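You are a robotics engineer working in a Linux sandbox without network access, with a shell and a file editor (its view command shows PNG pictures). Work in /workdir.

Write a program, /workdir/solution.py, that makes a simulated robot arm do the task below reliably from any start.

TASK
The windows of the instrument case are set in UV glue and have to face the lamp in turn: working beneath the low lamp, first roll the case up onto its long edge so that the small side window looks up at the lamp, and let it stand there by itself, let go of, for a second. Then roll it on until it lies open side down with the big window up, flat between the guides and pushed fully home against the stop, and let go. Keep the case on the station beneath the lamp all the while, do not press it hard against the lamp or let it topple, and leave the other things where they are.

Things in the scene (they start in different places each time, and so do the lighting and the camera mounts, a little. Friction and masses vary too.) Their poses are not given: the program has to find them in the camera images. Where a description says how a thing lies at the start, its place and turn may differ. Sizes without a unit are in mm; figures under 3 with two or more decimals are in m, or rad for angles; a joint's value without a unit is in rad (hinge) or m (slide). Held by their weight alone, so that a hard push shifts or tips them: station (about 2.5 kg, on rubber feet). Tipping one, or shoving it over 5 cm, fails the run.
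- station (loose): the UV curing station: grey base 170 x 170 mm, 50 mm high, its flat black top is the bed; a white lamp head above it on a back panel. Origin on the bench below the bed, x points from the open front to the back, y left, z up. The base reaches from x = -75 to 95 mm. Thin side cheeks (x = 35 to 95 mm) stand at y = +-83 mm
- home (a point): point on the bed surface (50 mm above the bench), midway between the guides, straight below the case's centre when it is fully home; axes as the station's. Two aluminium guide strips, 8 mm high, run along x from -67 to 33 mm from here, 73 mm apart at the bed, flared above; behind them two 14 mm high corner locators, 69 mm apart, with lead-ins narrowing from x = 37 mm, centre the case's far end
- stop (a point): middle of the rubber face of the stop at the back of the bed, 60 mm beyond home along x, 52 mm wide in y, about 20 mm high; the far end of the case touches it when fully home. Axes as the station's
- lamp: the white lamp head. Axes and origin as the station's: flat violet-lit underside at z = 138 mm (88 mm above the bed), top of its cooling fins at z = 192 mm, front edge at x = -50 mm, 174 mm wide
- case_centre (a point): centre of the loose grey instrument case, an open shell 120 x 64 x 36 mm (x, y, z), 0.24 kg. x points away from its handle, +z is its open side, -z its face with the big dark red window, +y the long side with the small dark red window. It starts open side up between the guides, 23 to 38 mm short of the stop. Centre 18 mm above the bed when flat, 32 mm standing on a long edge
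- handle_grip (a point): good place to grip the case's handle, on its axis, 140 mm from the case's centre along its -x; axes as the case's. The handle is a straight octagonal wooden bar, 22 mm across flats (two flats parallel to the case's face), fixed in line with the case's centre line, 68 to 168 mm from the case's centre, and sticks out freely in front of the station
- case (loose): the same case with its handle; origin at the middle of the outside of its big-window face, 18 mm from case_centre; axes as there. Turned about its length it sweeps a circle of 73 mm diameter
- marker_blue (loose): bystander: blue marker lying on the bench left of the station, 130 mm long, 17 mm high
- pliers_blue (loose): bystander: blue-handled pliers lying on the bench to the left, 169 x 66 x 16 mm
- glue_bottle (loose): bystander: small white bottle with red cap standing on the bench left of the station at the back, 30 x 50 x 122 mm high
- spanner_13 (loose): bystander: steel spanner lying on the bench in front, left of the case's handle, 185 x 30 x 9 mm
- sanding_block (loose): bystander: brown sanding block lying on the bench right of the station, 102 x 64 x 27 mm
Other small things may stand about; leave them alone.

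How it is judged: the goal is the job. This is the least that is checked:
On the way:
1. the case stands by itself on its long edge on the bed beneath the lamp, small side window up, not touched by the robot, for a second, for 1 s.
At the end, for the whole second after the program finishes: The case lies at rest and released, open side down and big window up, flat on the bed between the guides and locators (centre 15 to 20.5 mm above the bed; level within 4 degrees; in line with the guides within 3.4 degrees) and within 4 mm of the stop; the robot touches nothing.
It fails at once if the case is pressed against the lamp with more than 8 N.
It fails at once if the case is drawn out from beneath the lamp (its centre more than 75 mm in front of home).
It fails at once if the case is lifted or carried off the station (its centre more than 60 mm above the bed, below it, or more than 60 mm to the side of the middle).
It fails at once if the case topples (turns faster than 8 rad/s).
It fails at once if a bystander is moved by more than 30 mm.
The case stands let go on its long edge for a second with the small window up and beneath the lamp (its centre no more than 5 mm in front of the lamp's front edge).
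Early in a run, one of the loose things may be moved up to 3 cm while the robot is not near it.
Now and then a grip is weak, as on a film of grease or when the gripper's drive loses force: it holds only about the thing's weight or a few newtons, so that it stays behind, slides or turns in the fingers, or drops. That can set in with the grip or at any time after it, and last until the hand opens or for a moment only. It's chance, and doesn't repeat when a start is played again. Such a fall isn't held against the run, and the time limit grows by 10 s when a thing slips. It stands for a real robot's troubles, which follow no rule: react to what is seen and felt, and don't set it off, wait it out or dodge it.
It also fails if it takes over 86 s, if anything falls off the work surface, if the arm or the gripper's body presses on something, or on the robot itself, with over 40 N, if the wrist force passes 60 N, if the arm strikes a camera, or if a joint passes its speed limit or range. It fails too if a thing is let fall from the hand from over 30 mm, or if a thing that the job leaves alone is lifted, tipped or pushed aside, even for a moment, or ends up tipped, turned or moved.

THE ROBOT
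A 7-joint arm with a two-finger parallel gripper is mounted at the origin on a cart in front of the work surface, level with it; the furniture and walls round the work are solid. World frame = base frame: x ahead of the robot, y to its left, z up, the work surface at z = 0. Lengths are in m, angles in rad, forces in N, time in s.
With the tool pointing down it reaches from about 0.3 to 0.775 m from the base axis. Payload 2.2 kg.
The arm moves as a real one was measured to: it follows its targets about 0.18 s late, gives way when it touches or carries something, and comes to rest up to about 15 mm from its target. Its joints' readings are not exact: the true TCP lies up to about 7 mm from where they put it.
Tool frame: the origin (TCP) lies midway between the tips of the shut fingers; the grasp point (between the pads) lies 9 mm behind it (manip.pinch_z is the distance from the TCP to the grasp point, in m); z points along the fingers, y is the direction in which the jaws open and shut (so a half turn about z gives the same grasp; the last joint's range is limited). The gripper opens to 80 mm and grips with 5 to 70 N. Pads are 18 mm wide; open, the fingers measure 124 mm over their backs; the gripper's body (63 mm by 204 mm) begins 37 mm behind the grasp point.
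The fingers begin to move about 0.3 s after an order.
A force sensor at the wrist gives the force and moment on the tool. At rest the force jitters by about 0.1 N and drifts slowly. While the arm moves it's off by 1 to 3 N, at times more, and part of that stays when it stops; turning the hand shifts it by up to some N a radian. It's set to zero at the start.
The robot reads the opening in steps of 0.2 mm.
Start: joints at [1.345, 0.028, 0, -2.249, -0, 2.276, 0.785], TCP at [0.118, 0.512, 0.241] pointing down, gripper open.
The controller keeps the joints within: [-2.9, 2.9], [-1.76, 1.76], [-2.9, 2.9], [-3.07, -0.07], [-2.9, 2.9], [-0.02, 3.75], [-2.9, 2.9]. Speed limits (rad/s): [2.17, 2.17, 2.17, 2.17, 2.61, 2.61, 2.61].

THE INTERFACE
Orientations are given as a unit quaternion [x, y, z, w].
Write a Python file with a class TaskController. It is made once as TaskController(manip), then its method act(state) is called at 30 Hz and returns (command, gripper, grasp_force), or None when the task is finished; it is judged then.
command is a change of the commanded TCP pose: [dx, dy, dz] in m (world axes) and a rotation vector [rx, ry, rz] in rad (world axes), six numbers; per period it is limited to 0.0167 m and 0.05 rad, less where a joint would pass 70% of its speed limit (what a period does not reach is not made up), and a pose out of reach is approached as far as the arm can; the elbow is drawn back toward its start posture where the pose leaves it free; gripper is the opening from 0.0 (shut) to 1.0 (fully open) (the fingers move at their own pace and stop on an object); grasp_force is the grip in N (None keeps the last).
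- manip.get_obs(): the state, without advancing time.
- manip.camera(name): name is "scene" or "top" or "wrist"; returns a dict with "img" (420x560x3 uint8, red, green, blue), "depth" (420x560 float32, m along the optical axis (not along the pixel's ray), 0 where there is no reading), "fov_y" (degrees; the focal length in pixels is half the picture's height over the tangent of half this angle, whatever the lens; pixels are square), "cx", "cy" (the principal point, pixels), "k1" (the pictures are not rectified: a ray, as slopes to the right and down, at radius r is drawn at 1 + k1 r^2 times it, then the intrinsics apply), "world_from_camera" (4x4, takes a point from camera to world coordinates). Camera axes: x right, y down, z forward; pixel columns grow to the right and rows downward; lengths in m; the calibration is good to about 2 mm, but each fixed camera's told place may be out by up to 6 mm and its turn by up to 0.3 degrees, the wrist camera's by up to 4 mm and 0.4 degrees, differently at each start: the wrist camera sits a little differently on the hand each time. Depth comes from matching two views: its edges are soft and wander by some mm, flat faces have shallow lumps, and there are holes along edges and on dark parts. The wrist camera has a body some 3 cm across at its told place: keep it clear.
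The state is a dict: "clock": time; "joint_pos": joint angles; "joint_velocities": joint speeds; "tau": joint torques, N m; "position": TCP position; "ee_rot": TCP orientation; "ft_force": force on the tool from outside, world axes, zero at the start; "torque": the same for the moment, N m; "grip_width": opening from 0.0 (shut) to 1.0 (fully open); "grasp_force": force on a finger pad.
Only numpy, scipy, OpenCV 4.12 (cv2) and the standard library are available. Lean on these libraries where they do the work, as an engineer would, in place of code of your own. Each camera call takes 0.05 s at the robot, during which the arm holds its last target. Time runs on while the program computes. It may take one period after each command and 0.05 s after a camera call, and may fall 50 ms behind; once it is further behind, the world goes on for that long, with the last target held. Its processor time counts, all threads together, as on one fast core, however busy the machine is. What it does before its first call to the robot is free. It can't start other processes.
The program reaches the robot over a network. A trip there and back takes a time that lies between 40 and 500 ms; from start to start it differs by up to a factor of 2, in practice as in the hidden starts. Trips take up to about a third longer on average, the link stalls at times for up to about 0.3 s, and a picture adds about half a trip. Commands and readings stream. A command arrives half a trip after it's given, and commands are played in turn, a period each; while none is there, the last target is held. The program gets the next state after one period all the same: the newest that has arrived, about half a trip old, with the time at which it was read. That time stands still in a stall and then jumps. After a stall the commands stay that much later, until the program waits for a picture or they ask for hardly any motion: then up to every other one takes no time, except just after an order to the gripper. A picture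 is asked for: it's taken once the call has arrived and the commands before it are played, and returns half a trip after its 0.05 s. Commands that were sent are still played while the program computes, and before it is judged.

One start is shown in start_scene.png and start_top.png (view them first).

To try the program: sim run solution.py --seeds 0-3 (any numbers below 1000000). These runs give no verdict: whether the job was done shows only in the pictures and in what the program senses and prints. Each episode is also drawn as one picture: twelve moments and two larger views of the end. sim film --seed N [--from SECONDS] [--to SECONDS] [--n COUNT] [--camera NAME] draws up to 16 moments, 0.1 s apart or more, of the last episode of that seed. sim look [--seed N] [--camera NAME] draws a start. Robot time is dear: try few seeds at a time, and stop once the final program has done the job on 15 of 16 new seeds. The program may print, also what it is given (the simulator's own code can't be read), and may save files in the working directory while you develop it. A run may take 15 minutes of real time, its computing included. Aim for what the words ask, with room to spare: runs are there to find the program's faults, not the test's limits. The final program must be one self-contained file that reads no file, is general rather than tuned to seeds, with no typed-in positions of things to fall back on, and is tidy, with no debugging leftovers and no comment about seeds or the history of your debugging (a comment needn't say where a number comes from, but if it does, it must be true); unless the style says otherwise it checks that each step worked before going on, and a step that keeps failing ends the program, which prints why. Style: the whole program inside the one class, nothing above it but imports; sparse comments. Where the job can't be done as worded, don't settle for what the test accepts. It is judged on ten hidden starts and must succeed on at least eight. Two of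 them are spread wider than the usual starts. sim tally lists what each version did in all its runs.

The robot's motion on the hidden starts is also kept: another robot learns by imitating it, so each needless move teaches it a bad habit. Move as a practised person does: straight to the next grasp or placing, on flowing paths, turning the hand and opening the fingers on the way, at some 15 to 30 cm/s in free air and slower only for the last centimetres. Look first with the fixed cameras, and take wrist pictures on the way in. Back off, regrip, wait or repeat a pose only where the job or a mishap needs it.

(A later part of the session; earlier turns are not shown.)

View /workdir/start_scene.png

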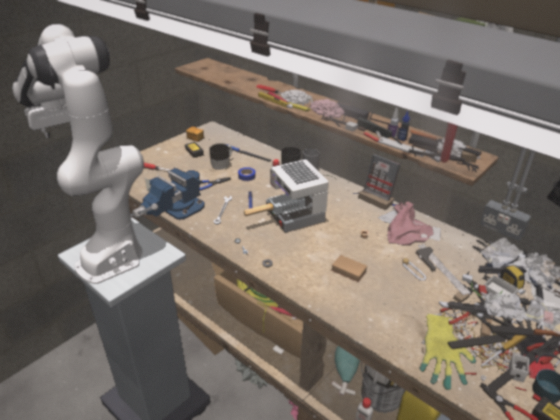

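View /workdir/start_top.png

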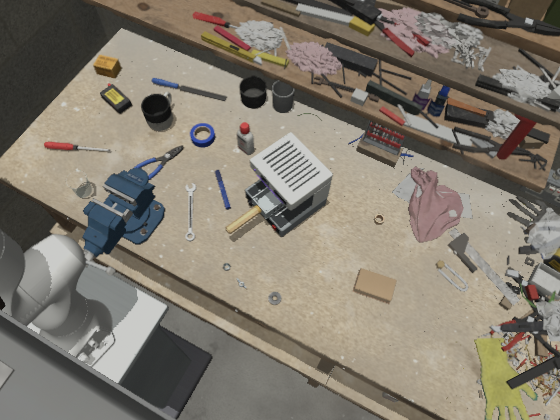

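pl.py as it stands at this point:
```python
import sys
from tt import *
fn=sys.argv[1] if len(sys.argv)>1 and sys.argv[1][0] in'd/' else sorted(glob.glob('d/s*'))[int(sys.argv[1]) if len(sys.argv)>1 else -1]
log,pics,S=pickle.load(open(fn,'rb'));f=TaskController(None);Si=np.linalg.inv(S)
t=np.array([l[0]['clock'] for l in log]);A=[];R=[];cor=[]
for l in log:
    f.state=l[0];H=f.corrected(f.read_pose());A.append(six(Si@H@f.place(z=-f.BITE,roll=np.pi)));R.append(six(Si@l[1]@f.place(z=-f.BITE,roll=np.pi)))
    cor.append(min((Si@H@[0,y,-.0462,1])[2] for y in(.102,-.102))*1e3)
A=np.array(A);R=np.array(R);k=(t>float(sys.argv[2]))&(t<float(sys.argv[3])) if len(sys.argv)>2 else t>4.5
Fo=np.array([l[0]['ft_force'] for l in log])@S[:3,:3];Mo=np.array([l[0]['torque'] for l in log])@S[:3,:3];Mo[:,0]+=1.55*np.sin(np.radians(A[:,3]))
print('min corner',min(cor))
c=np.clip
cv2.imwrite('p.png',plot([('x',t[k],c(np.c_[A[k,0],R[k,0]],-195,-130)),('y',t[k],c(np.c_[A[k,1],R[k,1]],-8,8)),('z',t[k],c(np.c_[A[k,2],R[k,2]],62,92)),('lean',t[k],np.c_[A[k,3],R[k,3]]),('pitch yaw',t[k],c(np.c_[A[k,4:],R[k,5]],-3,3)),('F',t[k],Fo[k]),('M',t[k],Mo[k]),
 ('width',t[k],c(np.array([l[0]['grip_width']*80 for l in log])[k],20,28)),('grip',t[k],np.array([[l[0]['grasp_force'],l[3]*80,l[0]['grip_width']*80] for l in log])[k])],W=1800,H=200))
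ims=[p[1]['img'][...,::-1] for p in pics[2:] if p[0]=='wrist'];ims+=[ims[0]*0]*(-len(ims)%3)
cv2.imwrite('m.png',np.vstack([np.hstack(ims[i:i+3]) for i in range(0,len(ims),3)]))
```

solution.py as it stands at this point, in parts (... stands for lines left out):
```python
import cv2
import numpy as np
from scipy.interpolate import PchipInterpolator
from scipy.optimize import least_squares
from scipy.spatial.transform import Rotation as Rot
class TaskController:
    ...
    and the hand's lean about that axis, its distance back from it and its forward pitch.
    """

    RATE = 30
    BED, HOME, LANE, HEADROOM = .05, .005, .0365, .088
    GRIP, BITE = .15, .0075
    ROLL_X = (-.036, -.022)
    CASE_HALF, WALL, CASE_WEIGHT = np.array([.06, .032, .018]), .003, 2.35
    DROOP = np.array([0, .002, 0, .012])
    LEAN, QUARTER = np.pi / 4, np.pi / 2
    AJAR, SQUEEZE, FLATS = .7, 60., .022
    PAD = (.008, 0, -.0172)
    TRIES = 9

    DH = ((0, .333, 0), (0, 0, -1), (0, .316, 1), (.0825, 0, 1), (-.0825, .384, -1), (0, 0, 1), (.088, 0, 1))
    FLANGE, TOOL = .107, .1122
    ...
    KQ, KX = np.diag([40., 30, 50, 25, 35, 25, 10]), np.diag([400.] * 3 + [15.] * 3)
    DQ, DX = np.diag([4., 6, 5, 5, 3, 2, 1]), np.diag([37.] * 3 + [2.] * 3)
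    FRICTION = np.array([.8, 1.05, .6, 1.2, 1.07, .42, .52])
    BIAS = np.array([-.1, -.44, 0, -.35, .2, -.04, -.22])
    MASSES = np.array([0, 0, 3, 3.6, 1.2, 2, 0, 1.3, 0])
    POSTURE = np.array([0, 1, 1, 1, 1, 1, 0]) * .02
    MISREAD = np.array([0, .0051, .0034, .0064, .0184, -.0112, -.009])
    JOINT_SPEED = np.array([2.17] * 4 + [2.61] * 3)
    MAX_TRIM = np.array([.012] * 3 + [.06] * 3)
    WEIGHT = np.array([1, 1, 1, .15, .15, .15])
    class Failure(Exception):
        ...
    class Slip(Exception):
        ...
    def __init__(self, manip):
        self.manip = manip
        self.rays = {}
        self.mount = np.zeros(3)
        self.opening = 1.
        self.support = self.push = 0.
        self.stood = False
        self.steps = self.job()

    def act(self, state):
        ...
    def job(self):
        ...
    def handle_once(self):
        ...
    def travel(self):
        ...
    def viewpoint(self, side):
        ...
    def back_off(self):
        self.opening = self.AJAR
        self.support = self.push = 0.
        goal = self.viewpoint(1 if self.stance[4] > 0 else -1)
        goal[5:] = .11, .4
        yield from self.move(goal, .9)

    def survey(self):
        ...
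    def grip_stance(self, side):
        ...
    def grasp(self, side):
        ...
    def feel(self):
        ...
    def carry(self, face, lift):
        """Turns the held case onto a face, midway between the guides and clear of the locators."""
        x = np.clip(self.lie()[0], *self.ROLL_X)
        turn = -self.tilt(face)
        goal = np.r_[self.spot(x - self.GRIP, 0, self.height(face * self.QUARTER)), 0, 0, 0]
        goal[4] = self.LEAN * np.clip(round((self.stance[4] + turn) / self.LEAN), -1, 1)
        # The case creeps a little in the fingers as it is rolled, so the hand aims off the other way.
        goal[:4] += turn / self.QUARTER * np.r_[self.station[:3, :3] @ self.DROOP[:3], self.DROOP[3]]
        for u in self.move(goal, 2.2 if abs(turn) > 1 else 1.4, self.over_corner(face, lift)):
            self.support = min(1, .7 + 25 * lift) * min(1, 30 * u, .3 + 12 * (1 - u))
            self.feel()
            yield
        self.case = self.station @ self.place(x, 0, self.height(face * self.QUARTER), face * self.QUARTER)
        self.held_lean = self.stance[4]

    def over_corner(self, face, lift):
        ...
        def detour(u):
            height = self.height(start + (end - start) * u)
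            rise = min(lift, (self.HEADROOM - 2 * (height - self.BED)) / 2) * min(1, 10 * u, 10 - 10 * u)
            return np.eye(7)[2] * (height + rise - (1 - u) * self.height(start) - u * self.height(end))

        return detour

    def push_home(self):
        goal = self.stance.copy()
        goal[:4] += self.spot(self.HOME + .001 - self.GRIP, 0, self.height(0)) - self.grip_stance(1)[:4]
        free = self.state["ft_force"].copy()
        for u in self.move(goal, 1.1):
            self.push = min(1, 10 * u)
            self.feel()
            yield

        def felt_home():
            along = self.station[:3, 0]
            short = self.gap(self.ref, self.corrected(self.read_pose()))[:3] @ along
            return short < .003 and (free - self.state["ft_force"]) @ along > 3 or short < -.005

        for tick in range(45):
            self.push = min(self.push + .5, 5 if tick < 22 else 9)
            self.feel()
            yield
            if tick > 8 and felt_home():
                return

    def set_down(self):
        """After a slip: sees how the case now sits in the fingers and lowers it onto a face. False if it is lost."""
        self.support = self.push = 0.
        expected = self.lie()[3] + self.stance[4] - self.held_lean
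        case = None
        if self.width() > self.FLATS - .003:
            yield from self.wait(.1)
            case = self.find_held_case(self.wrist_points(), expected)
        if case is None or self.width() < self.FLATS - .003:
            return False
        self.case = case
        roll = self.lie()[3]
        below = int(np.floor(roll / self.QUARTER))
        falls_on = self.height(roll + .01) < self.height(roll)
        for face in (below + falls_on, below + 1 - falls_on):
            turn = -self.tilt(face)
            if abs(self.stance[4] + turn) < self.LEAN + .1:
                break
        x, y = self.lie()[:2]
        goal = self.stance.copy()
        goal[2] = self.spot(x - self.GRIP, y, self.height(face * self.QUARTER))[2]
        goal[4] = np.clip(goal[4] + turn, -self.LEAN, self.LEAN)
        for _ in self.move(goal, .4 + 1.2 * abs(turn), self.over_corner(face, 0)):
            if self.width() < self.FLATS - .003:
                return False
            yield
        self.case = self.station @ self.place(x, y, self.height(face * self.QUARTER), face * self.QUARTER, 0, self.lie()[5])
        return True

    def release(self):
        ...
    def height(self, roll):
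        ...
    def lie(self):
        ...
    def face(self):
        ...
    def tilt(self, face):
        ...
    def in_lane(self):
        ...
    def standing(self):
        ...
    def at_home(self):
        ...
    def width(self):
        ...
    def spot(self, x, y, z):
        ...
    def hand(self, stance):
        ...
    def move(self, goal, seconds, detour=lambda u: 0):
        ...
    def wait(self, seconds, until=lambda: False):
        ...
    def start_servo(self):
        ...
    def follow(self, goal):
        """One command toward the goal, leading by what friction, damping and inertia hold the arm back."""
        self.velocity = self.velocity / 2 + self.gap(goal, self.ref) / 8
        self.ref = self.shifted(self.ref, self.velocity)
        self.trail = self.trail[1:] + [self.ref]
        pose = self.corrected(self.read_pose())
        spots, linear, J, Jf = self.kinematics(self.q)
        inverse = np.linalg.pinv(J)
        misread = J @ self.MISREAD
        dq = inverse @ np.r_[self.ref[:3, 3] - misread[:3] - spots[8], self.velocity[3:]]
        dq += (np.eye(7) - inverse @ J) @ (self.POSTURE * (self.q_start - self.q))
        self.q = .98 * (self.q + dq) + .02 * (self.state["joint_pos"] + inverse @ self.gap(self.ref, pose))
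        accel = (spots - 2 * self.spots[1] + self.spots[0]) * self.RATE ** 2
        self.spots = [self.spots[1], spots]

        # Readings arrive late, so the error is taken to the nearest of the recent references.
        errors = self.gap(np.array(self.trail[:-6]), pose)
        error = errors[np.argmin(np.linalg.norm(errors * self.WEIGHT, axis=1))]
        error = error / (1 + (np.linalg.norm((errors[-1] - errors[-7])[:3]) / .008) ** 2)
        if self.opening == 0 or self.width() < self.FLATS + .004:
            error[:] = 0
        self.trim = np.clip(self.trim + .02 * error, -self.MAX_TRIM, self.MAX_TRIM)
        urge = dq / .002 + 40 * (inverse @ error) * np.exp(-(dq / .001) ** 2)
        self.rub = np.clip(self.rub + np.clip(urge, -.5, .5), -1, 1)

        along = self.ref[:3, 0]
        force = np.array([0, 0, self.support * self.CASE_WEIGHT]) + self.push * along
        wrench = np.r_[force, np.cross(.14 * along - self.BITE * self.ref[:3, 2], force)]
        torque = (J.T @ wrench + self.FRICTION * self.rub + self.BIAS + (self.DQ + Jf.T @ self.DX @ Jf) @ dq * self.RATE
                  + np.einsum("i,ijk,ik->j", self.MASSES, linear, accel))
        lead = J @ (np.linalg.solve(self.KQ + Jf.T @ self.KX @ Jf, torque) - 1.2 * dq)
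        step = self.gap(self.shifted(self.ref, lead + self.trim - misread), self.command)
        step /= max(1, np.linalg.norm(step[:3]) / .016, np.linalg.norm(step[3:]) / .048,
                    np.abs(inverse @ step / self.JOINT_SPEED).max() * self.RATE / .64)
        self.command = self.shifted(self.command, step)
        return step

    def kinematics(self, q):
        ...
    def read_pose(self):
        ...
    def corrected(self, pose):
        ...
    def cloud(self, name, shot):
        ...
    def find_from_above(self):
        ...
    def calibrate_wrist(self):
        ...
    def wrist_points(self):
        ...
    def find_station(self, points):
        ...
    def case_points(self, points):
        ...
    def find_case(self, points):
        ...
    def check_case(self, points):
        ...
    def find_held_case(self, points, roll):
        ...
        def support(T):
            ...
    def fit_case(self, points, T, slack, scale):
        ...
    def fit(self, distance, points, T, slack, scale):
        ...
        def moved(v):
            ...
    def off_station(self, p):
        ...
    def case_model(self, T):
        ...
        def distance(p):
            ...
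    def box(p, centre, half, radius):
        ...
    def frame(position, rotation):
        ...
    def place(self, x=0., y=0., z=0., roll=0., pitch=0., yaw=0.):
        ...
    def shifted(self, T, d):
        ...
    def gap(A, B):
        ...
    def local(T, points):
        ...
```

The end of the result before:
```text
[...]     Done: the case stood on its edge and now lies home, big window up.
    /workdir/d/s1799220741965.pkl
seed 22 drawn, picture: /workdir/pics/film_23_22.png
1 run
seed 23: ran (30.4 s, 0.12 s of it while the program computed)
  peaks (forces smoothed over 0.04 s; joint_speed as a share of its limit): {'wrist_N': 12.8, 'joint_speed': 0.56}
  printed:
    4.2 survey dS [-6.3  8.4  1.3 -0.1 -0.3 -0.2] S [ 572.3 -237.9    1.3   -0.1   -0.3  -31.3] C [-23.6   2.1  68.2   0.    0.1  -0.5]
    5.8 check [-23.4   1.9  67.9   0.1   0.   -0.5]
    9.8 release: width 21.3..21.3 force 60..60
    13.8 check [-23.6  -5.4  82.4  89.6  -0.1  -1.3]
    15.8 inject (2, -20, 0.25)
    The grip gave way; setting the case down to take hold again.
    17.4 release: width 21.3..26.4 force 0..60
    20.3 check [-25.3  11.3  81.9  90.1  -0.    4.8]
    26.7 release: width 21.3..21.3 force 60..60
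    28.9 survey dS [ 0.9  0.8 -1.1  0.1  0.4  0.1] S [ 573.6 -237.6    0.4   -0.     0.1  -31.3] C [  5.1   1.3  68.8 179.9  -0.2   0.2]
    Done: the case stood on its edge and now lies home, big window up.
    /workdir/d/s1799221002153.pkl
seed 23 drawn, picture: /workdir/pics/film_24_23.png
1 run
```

```bash
cd /workdir; python3 pl.py d/s1799220425562.pkl 18 32; cp p.png p1.png; python3 pl.py d/s1799221002153.pkl 20.5 28
```

View /workdir/p1.png

View /workdir/p.png

```text
min corner 23.689060967197847
min corner 23.499441679565525
```

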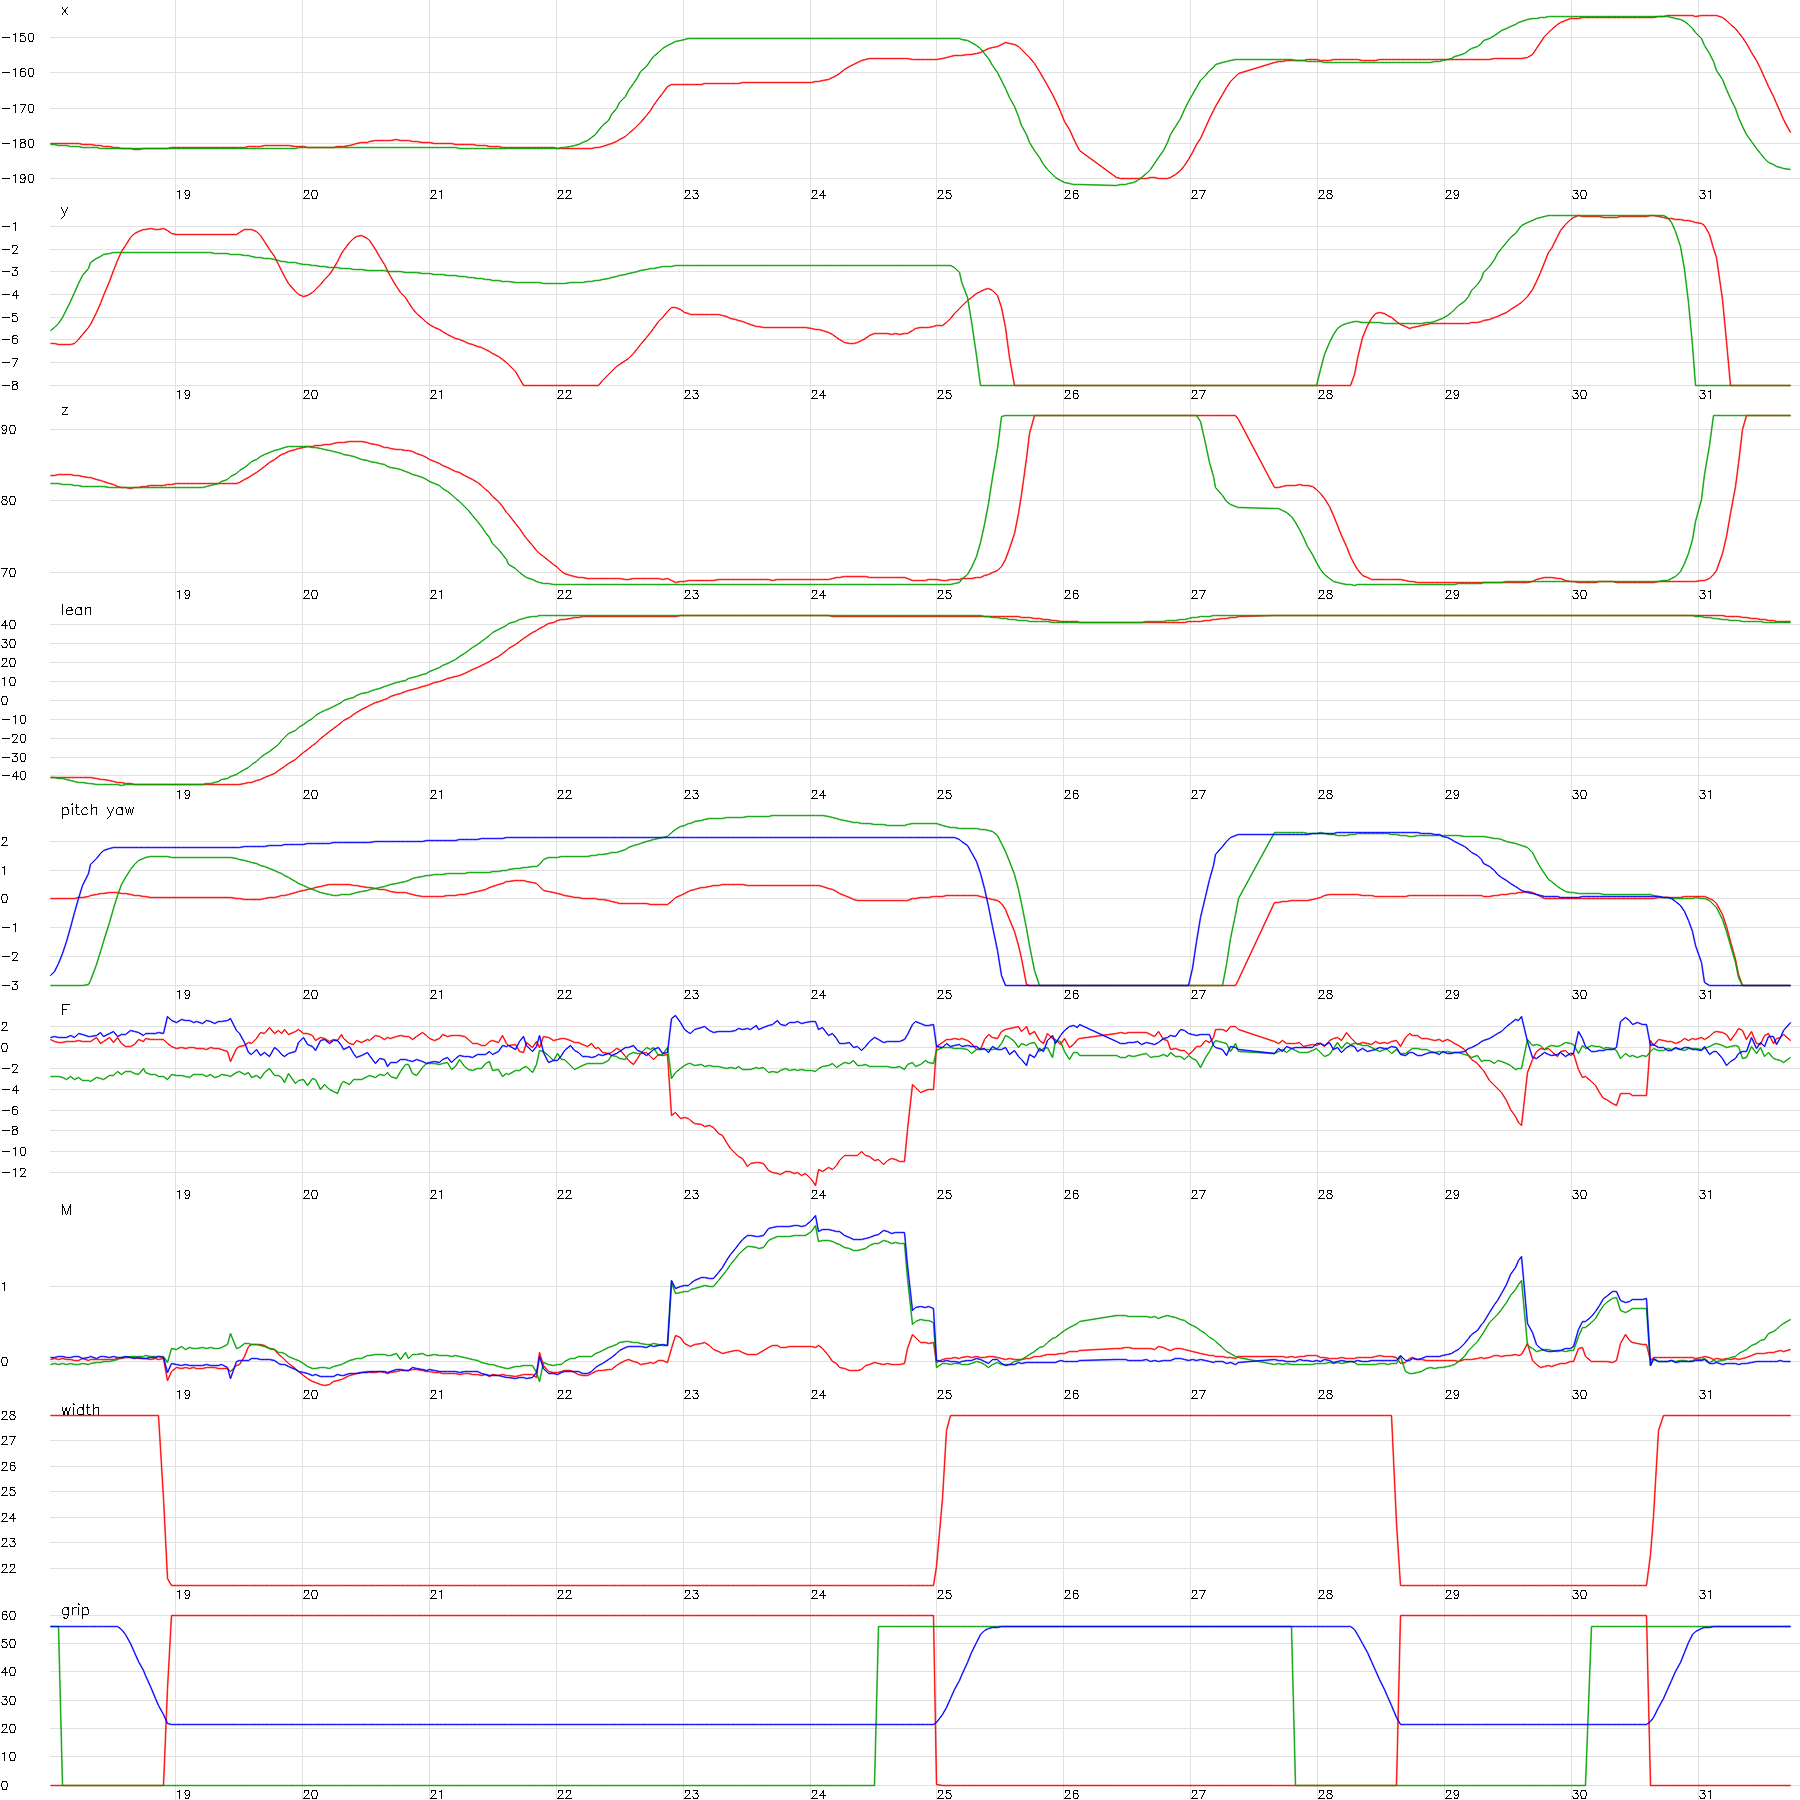

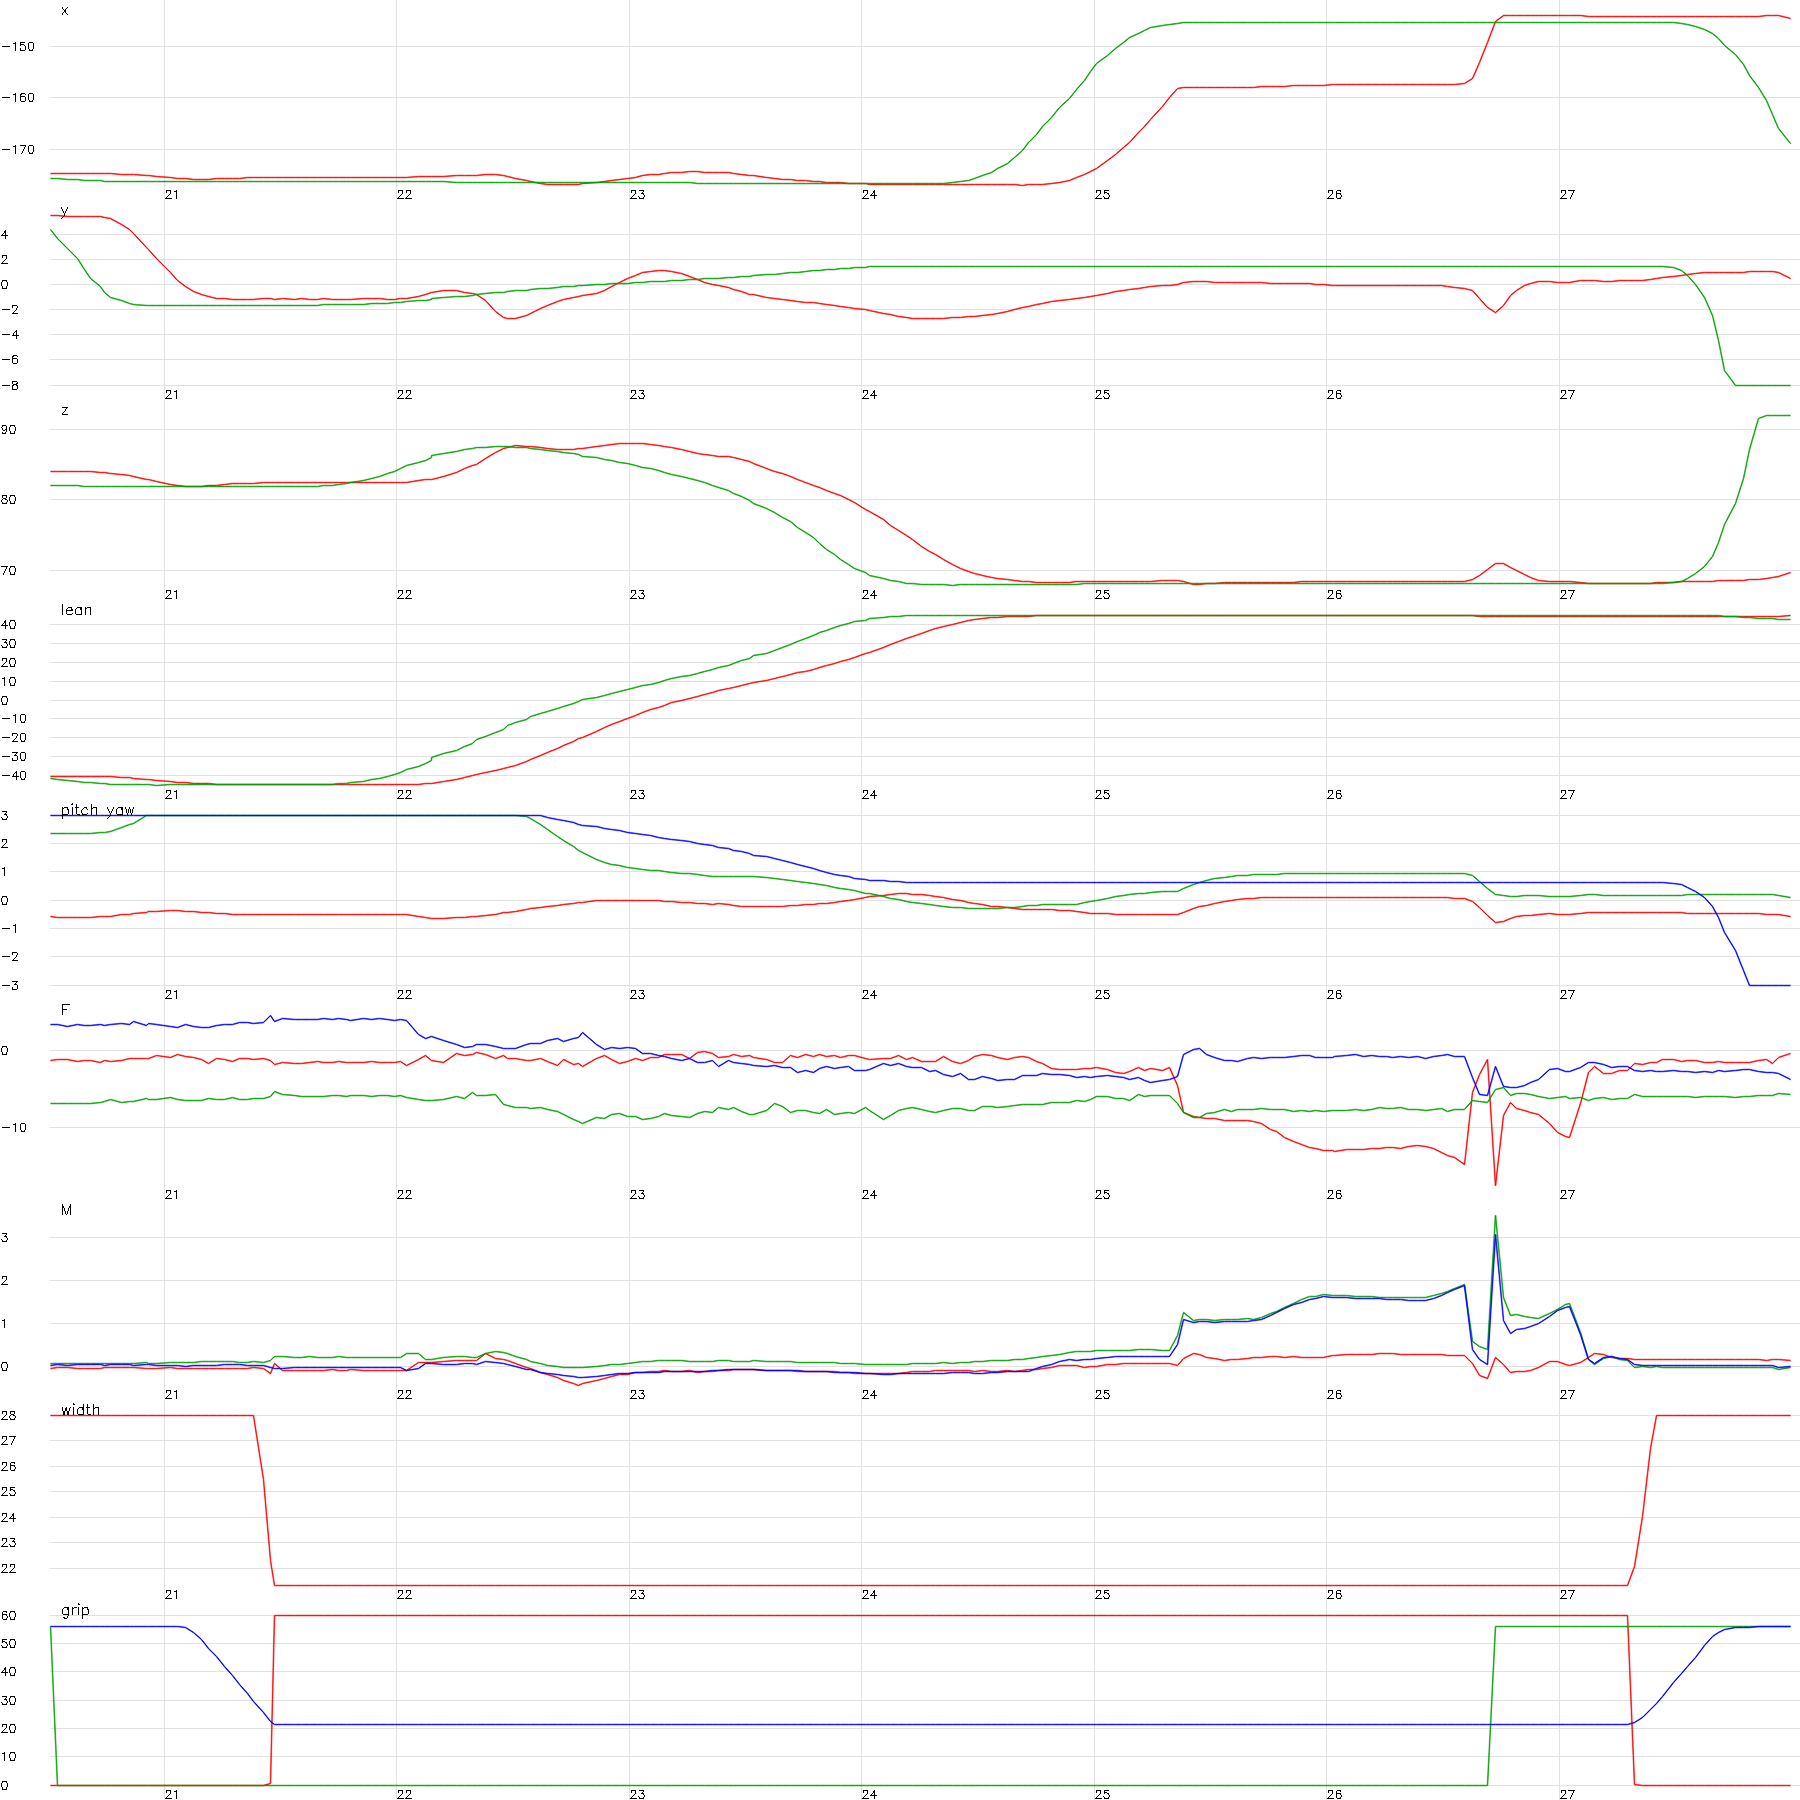

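```bash
cd /workdir; python3 - <<'E'
exec(open('ed.py').read())
rep("    CASE_HALF, WALL, CASE_WEIGHT = np.array([.06, .032, .018]), .003, 2.35\n    DROOP = np.array([0, .002, 0, .012])\n","    CASE_HALF, WALL, CASE_WEIGHT = np.array([.06, .032, .018]), .003, 2.35\n")
block("        # The case creeps","            self.feel()",'''        load = np.array([0, .4 * turn, min(1, .7 + 25 * lift) * self.CASE_WEIGHT])
        for u in self.move(goal, 2.2 if abs(turn) > 1 else 1.4, self.over_corner(face, lift)):
            self.load = load * min(1, 30 * u, .3 + 12 * (1 - u))
''')
s=s.replace("self.support = self.push = 0.","self.load = np.zeros(3)")
block("        along = self.ref[:3, 0]\n","        torque = (J.T",'''        force = self.station[:3, :3] @ self.load
        wrench = np.r_[force, np.cross(self.GRIP * self.ref[:3, 0] - self.BITE * self.ref[:3, 2], force)]
''')
block("    def push_home","    def set_down",'''    def push_home(self):
        """Slides the case to the stop. If a corner catches on a locator, eases off and steers away from it."""
        goal = np.r_[self.spot(self.HOME + .001 - self.GRIP, 0, self.height(0)), self.stance[4:]]
        free = self.state["ft_force"].copy()

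        def felt():
            return (self.state["ft_force"] - free) @ self.station[:3, :3]

        def short():
            return (goal[:3] - self.corrected(self.read_pose())[:3, 3]) @ self.station[:3, 0]

        def press():
            for u in self.move(goal, .7 + 20 * short()):
                self.load = np.array([min(.8, 10 * u), 0, .3 * self.CASE_WEIGHT])
                yield
            for _ in range(25):
                self.load[0] = min(self.load[0] + .4, 4.5)
                yield

        heading, away = goal[3], 0
        for _ in range(3):
            for _ in press():
                self.feel()
                yield
                if felt()[0] < -3.2 or short() < -.005:
                    break
            if short() < .005:
                return
            print("The case caught on a locator; steering off it.")
            away = -away or np.sign(felt()[1])
            goal[3] = heading + .015 * away
            self.load[0] = 0
            for _ in self.move(goal - np.r_[(short() + .003) * self.station[:3, 0], np.zeros(4)], .5):
                yield
            yield from self.wait(.6, lambda: felt()[0] > -1.5)

''')
rep("                if felt()[0] < -3.2 or short() < -.005:","                if felt()[0] < -3.2 or short() < -.005:")
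rep("            for _ in self.move(goal - np.r_[(short() + .003) * self.station[:3, 0], np.zeros(4)], .5):\n                yield\n","            yield from self.move(goal - np.r_[(short() + .003) * self.station[:3, 0], np.zeros(4)], .5)\n")
s+=""
open('tail.py','a').write('''    def push_home(s):
        done=False
        for _ in super().push_home():
            H=six(np.linalg.inv(s.station)@s.corrected(s.read_pose())@s.place(s.GRIP,0,-s.BITE,np.pi))
            if H[0]>-10 and not done: done=True;print('%.1f entering'%s.state['clock'],H,'far y %.1f'%(H[1]+H[5]*1.05))
            yield
''')
save()
E
sim run dev.py --seeds 20-23; python3 pl.py -1
```

View /workdir/p.png

```text
seed 20: ran (22.28 s, 0.06 s of it while the program computed)
  peaks (forces smoothed over 0.04 s; joint_speed as a share of its limit): {'wrist_N': 4.25, 'joint_speed': 0.55}
  printed:
    4.2 survey dS [-1.3 10.1  0.8  0.1  0.   0. ] S [ 515.  -319.5    0.8    0.1    0.   -24. ] C [-26.9  -0.8  68.1  -0.3   0.    0.9]
    5.7 check [-26.8  -1.4  68.    0.2  -0.2   1. ]
    9.7 release: width 21.3..21.3 force 60..60
    13.3 check [-26.8  -4.6  82.2  90.4  -0.3  -1.3]
    18.3 entering [-9.7 -2.6 71.  44.7 -0.7 -0.2] far y -2.8
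    19.0 release: width 21.3..21.3 force 60..60
    20.9 survey dS [-0.9  0.8  0.1 -0.  -0.1 -0.2] S [ 514.5 -318.4    1.1    0.1   -0.1  -24.2] C [  4.7   1.1  68.5 179.8  -0.1   0.6]
    Done: the case stood on its edge and now lies home, big window up.
    /workdir/d/s1799221208105.pkl
seed 21: ran (22.02 s, 0.05 s of it while the program computed)
  peaks (forces smoothed over 0.04 s; joint_speed as a share of its limit): {'wrist_N': 4.02, 'joint_speed': 0.57}
  printed:
    3.8 survey dS [-1.1 -1.9  1.1 -0.1 -0.2  3.3] S [ 532.2 -254.4    1.1   -0.1   -0.2  -31.4] C [-23.5   2.8  68.3  -0.2   0.   -1. ]
    5.2 check [-24.    2.8  68.1  -0.2  -0.1  -0.9]
    9.3 release: width 21.3..21.3 force 60..60
    13.1 check [-25.6  -7.   82.2  90.2  -0.2  -1.2]
    18.1 entering [-9.5 -0.8 69.3 44.7 -0.2 -0.2] far y -1.0
    18.8 release: width 21.3..21.3 force 60..60
    20.6 survey dS [-0.2 -0.3 -0.4 -0.  -0.  -0.6] S [ 532.  -254.6    1.    -0.2   -0.2  -32. ] C [  5.    1.4  68.6 179.9  -0.    0.6]
    Done: the case stood on its edge and now lies home, big window up.
    /workdir/d/s1799221208547.pkl
seed 22: ran (22.57 s, 0.06 s of it while the program computed)
  peaks (forces smoothed over 0.04 s; joint_speed as a share of its limit): {'wrist_N': 5.71, 'joint_speed': 0.53}
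  printed:
    4.2 survey dS [ 3.   5.9  2.4 -0.1 -0.2  1.4] S [ 558.  -319.6    2.4   -0.1   -0.2  -21.2] C [-26.1   2.9  68.   -0.1   0.1   0.6]
    6.0 check [-27.2   2.4  67.1  -0.4  -0.    0.5]
    10.0 release: width 21.3..21.3 force 60..60
    13.6 check [-27.4  -3.6  82.5  90.4  -0.3  -0.9]
    18.5 entering [-9.4 -0.6 68.7 44.8 -0.2 -0.2] far y -0.8
    19.1 release: width 21.3..21.3 force 60..60
    21.1 survey dS [-1.1 -0.8  0.2  0.  -0.2 -0.9] S [ 556.7 -320.     2.2   -0.1   -0.4  -22.1] C [  4.6   1.1  68.6 179.8  -0.3   0.8]
    Done: the case stood on its edge and now lies home, big window up.
    /workdir/d/s1799221212372.pkl
seed 23: ran (23.62 s, 0.05 s of it while the program computed)
  peaks (forces smoothed over 0.04 s; joint_speed as a share of its limit): {'wrist_N': 4.1, 'joint_speed': 0.56}
  printed:
    4.2 survey dS [-6.3  8.4  1.3 -0.1 -0.3 -0.2] S [ 572.3 -237.9    1.3   -0.1   -0.3  -31.3] C [-23.6   2.1  68.2   0.    0.1  -0.5]
    5.8 check [-23.4   1.7  68.1   0.1  -0.   -0.6]
    The grip gave way; setting the case down to take hold again.
    10.6 release: width 21.3..21.8 force 21..60
    14.4 check [-25.3 -12.2  81.9  90.    0.   -3.5]
    19.5 entering [-9.3 -1.6 70.  44.6 -0.3 -0.2] far y -1.8
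    20.1 release: width 21.3..21.3 force 57..60
    22.1 survey dS [-0.4  1.  -0.5  0.1  0.2 -0.2] S [ 572.5 -236.8    0.8    0.    -0.1  -31.5] C [  4.9  -0.5  68.3 179.5   0.    0.1]
    Done: the case stood on its edge and now lies home, big window up.
    /workdir/d/s1799221228346.pkl
seed 20 drawn, picture: /workdir/pics/film_28_20.png
seed 21 drawn, picture: /workdir/pics/film_28_21.png
seed 22 drawn, picture: /workdir/pics/film_28_22.png
seed 23 drawn, picture: /workdir/pics/film_28_23.png
4 run
min corner 23.940570152148336
```

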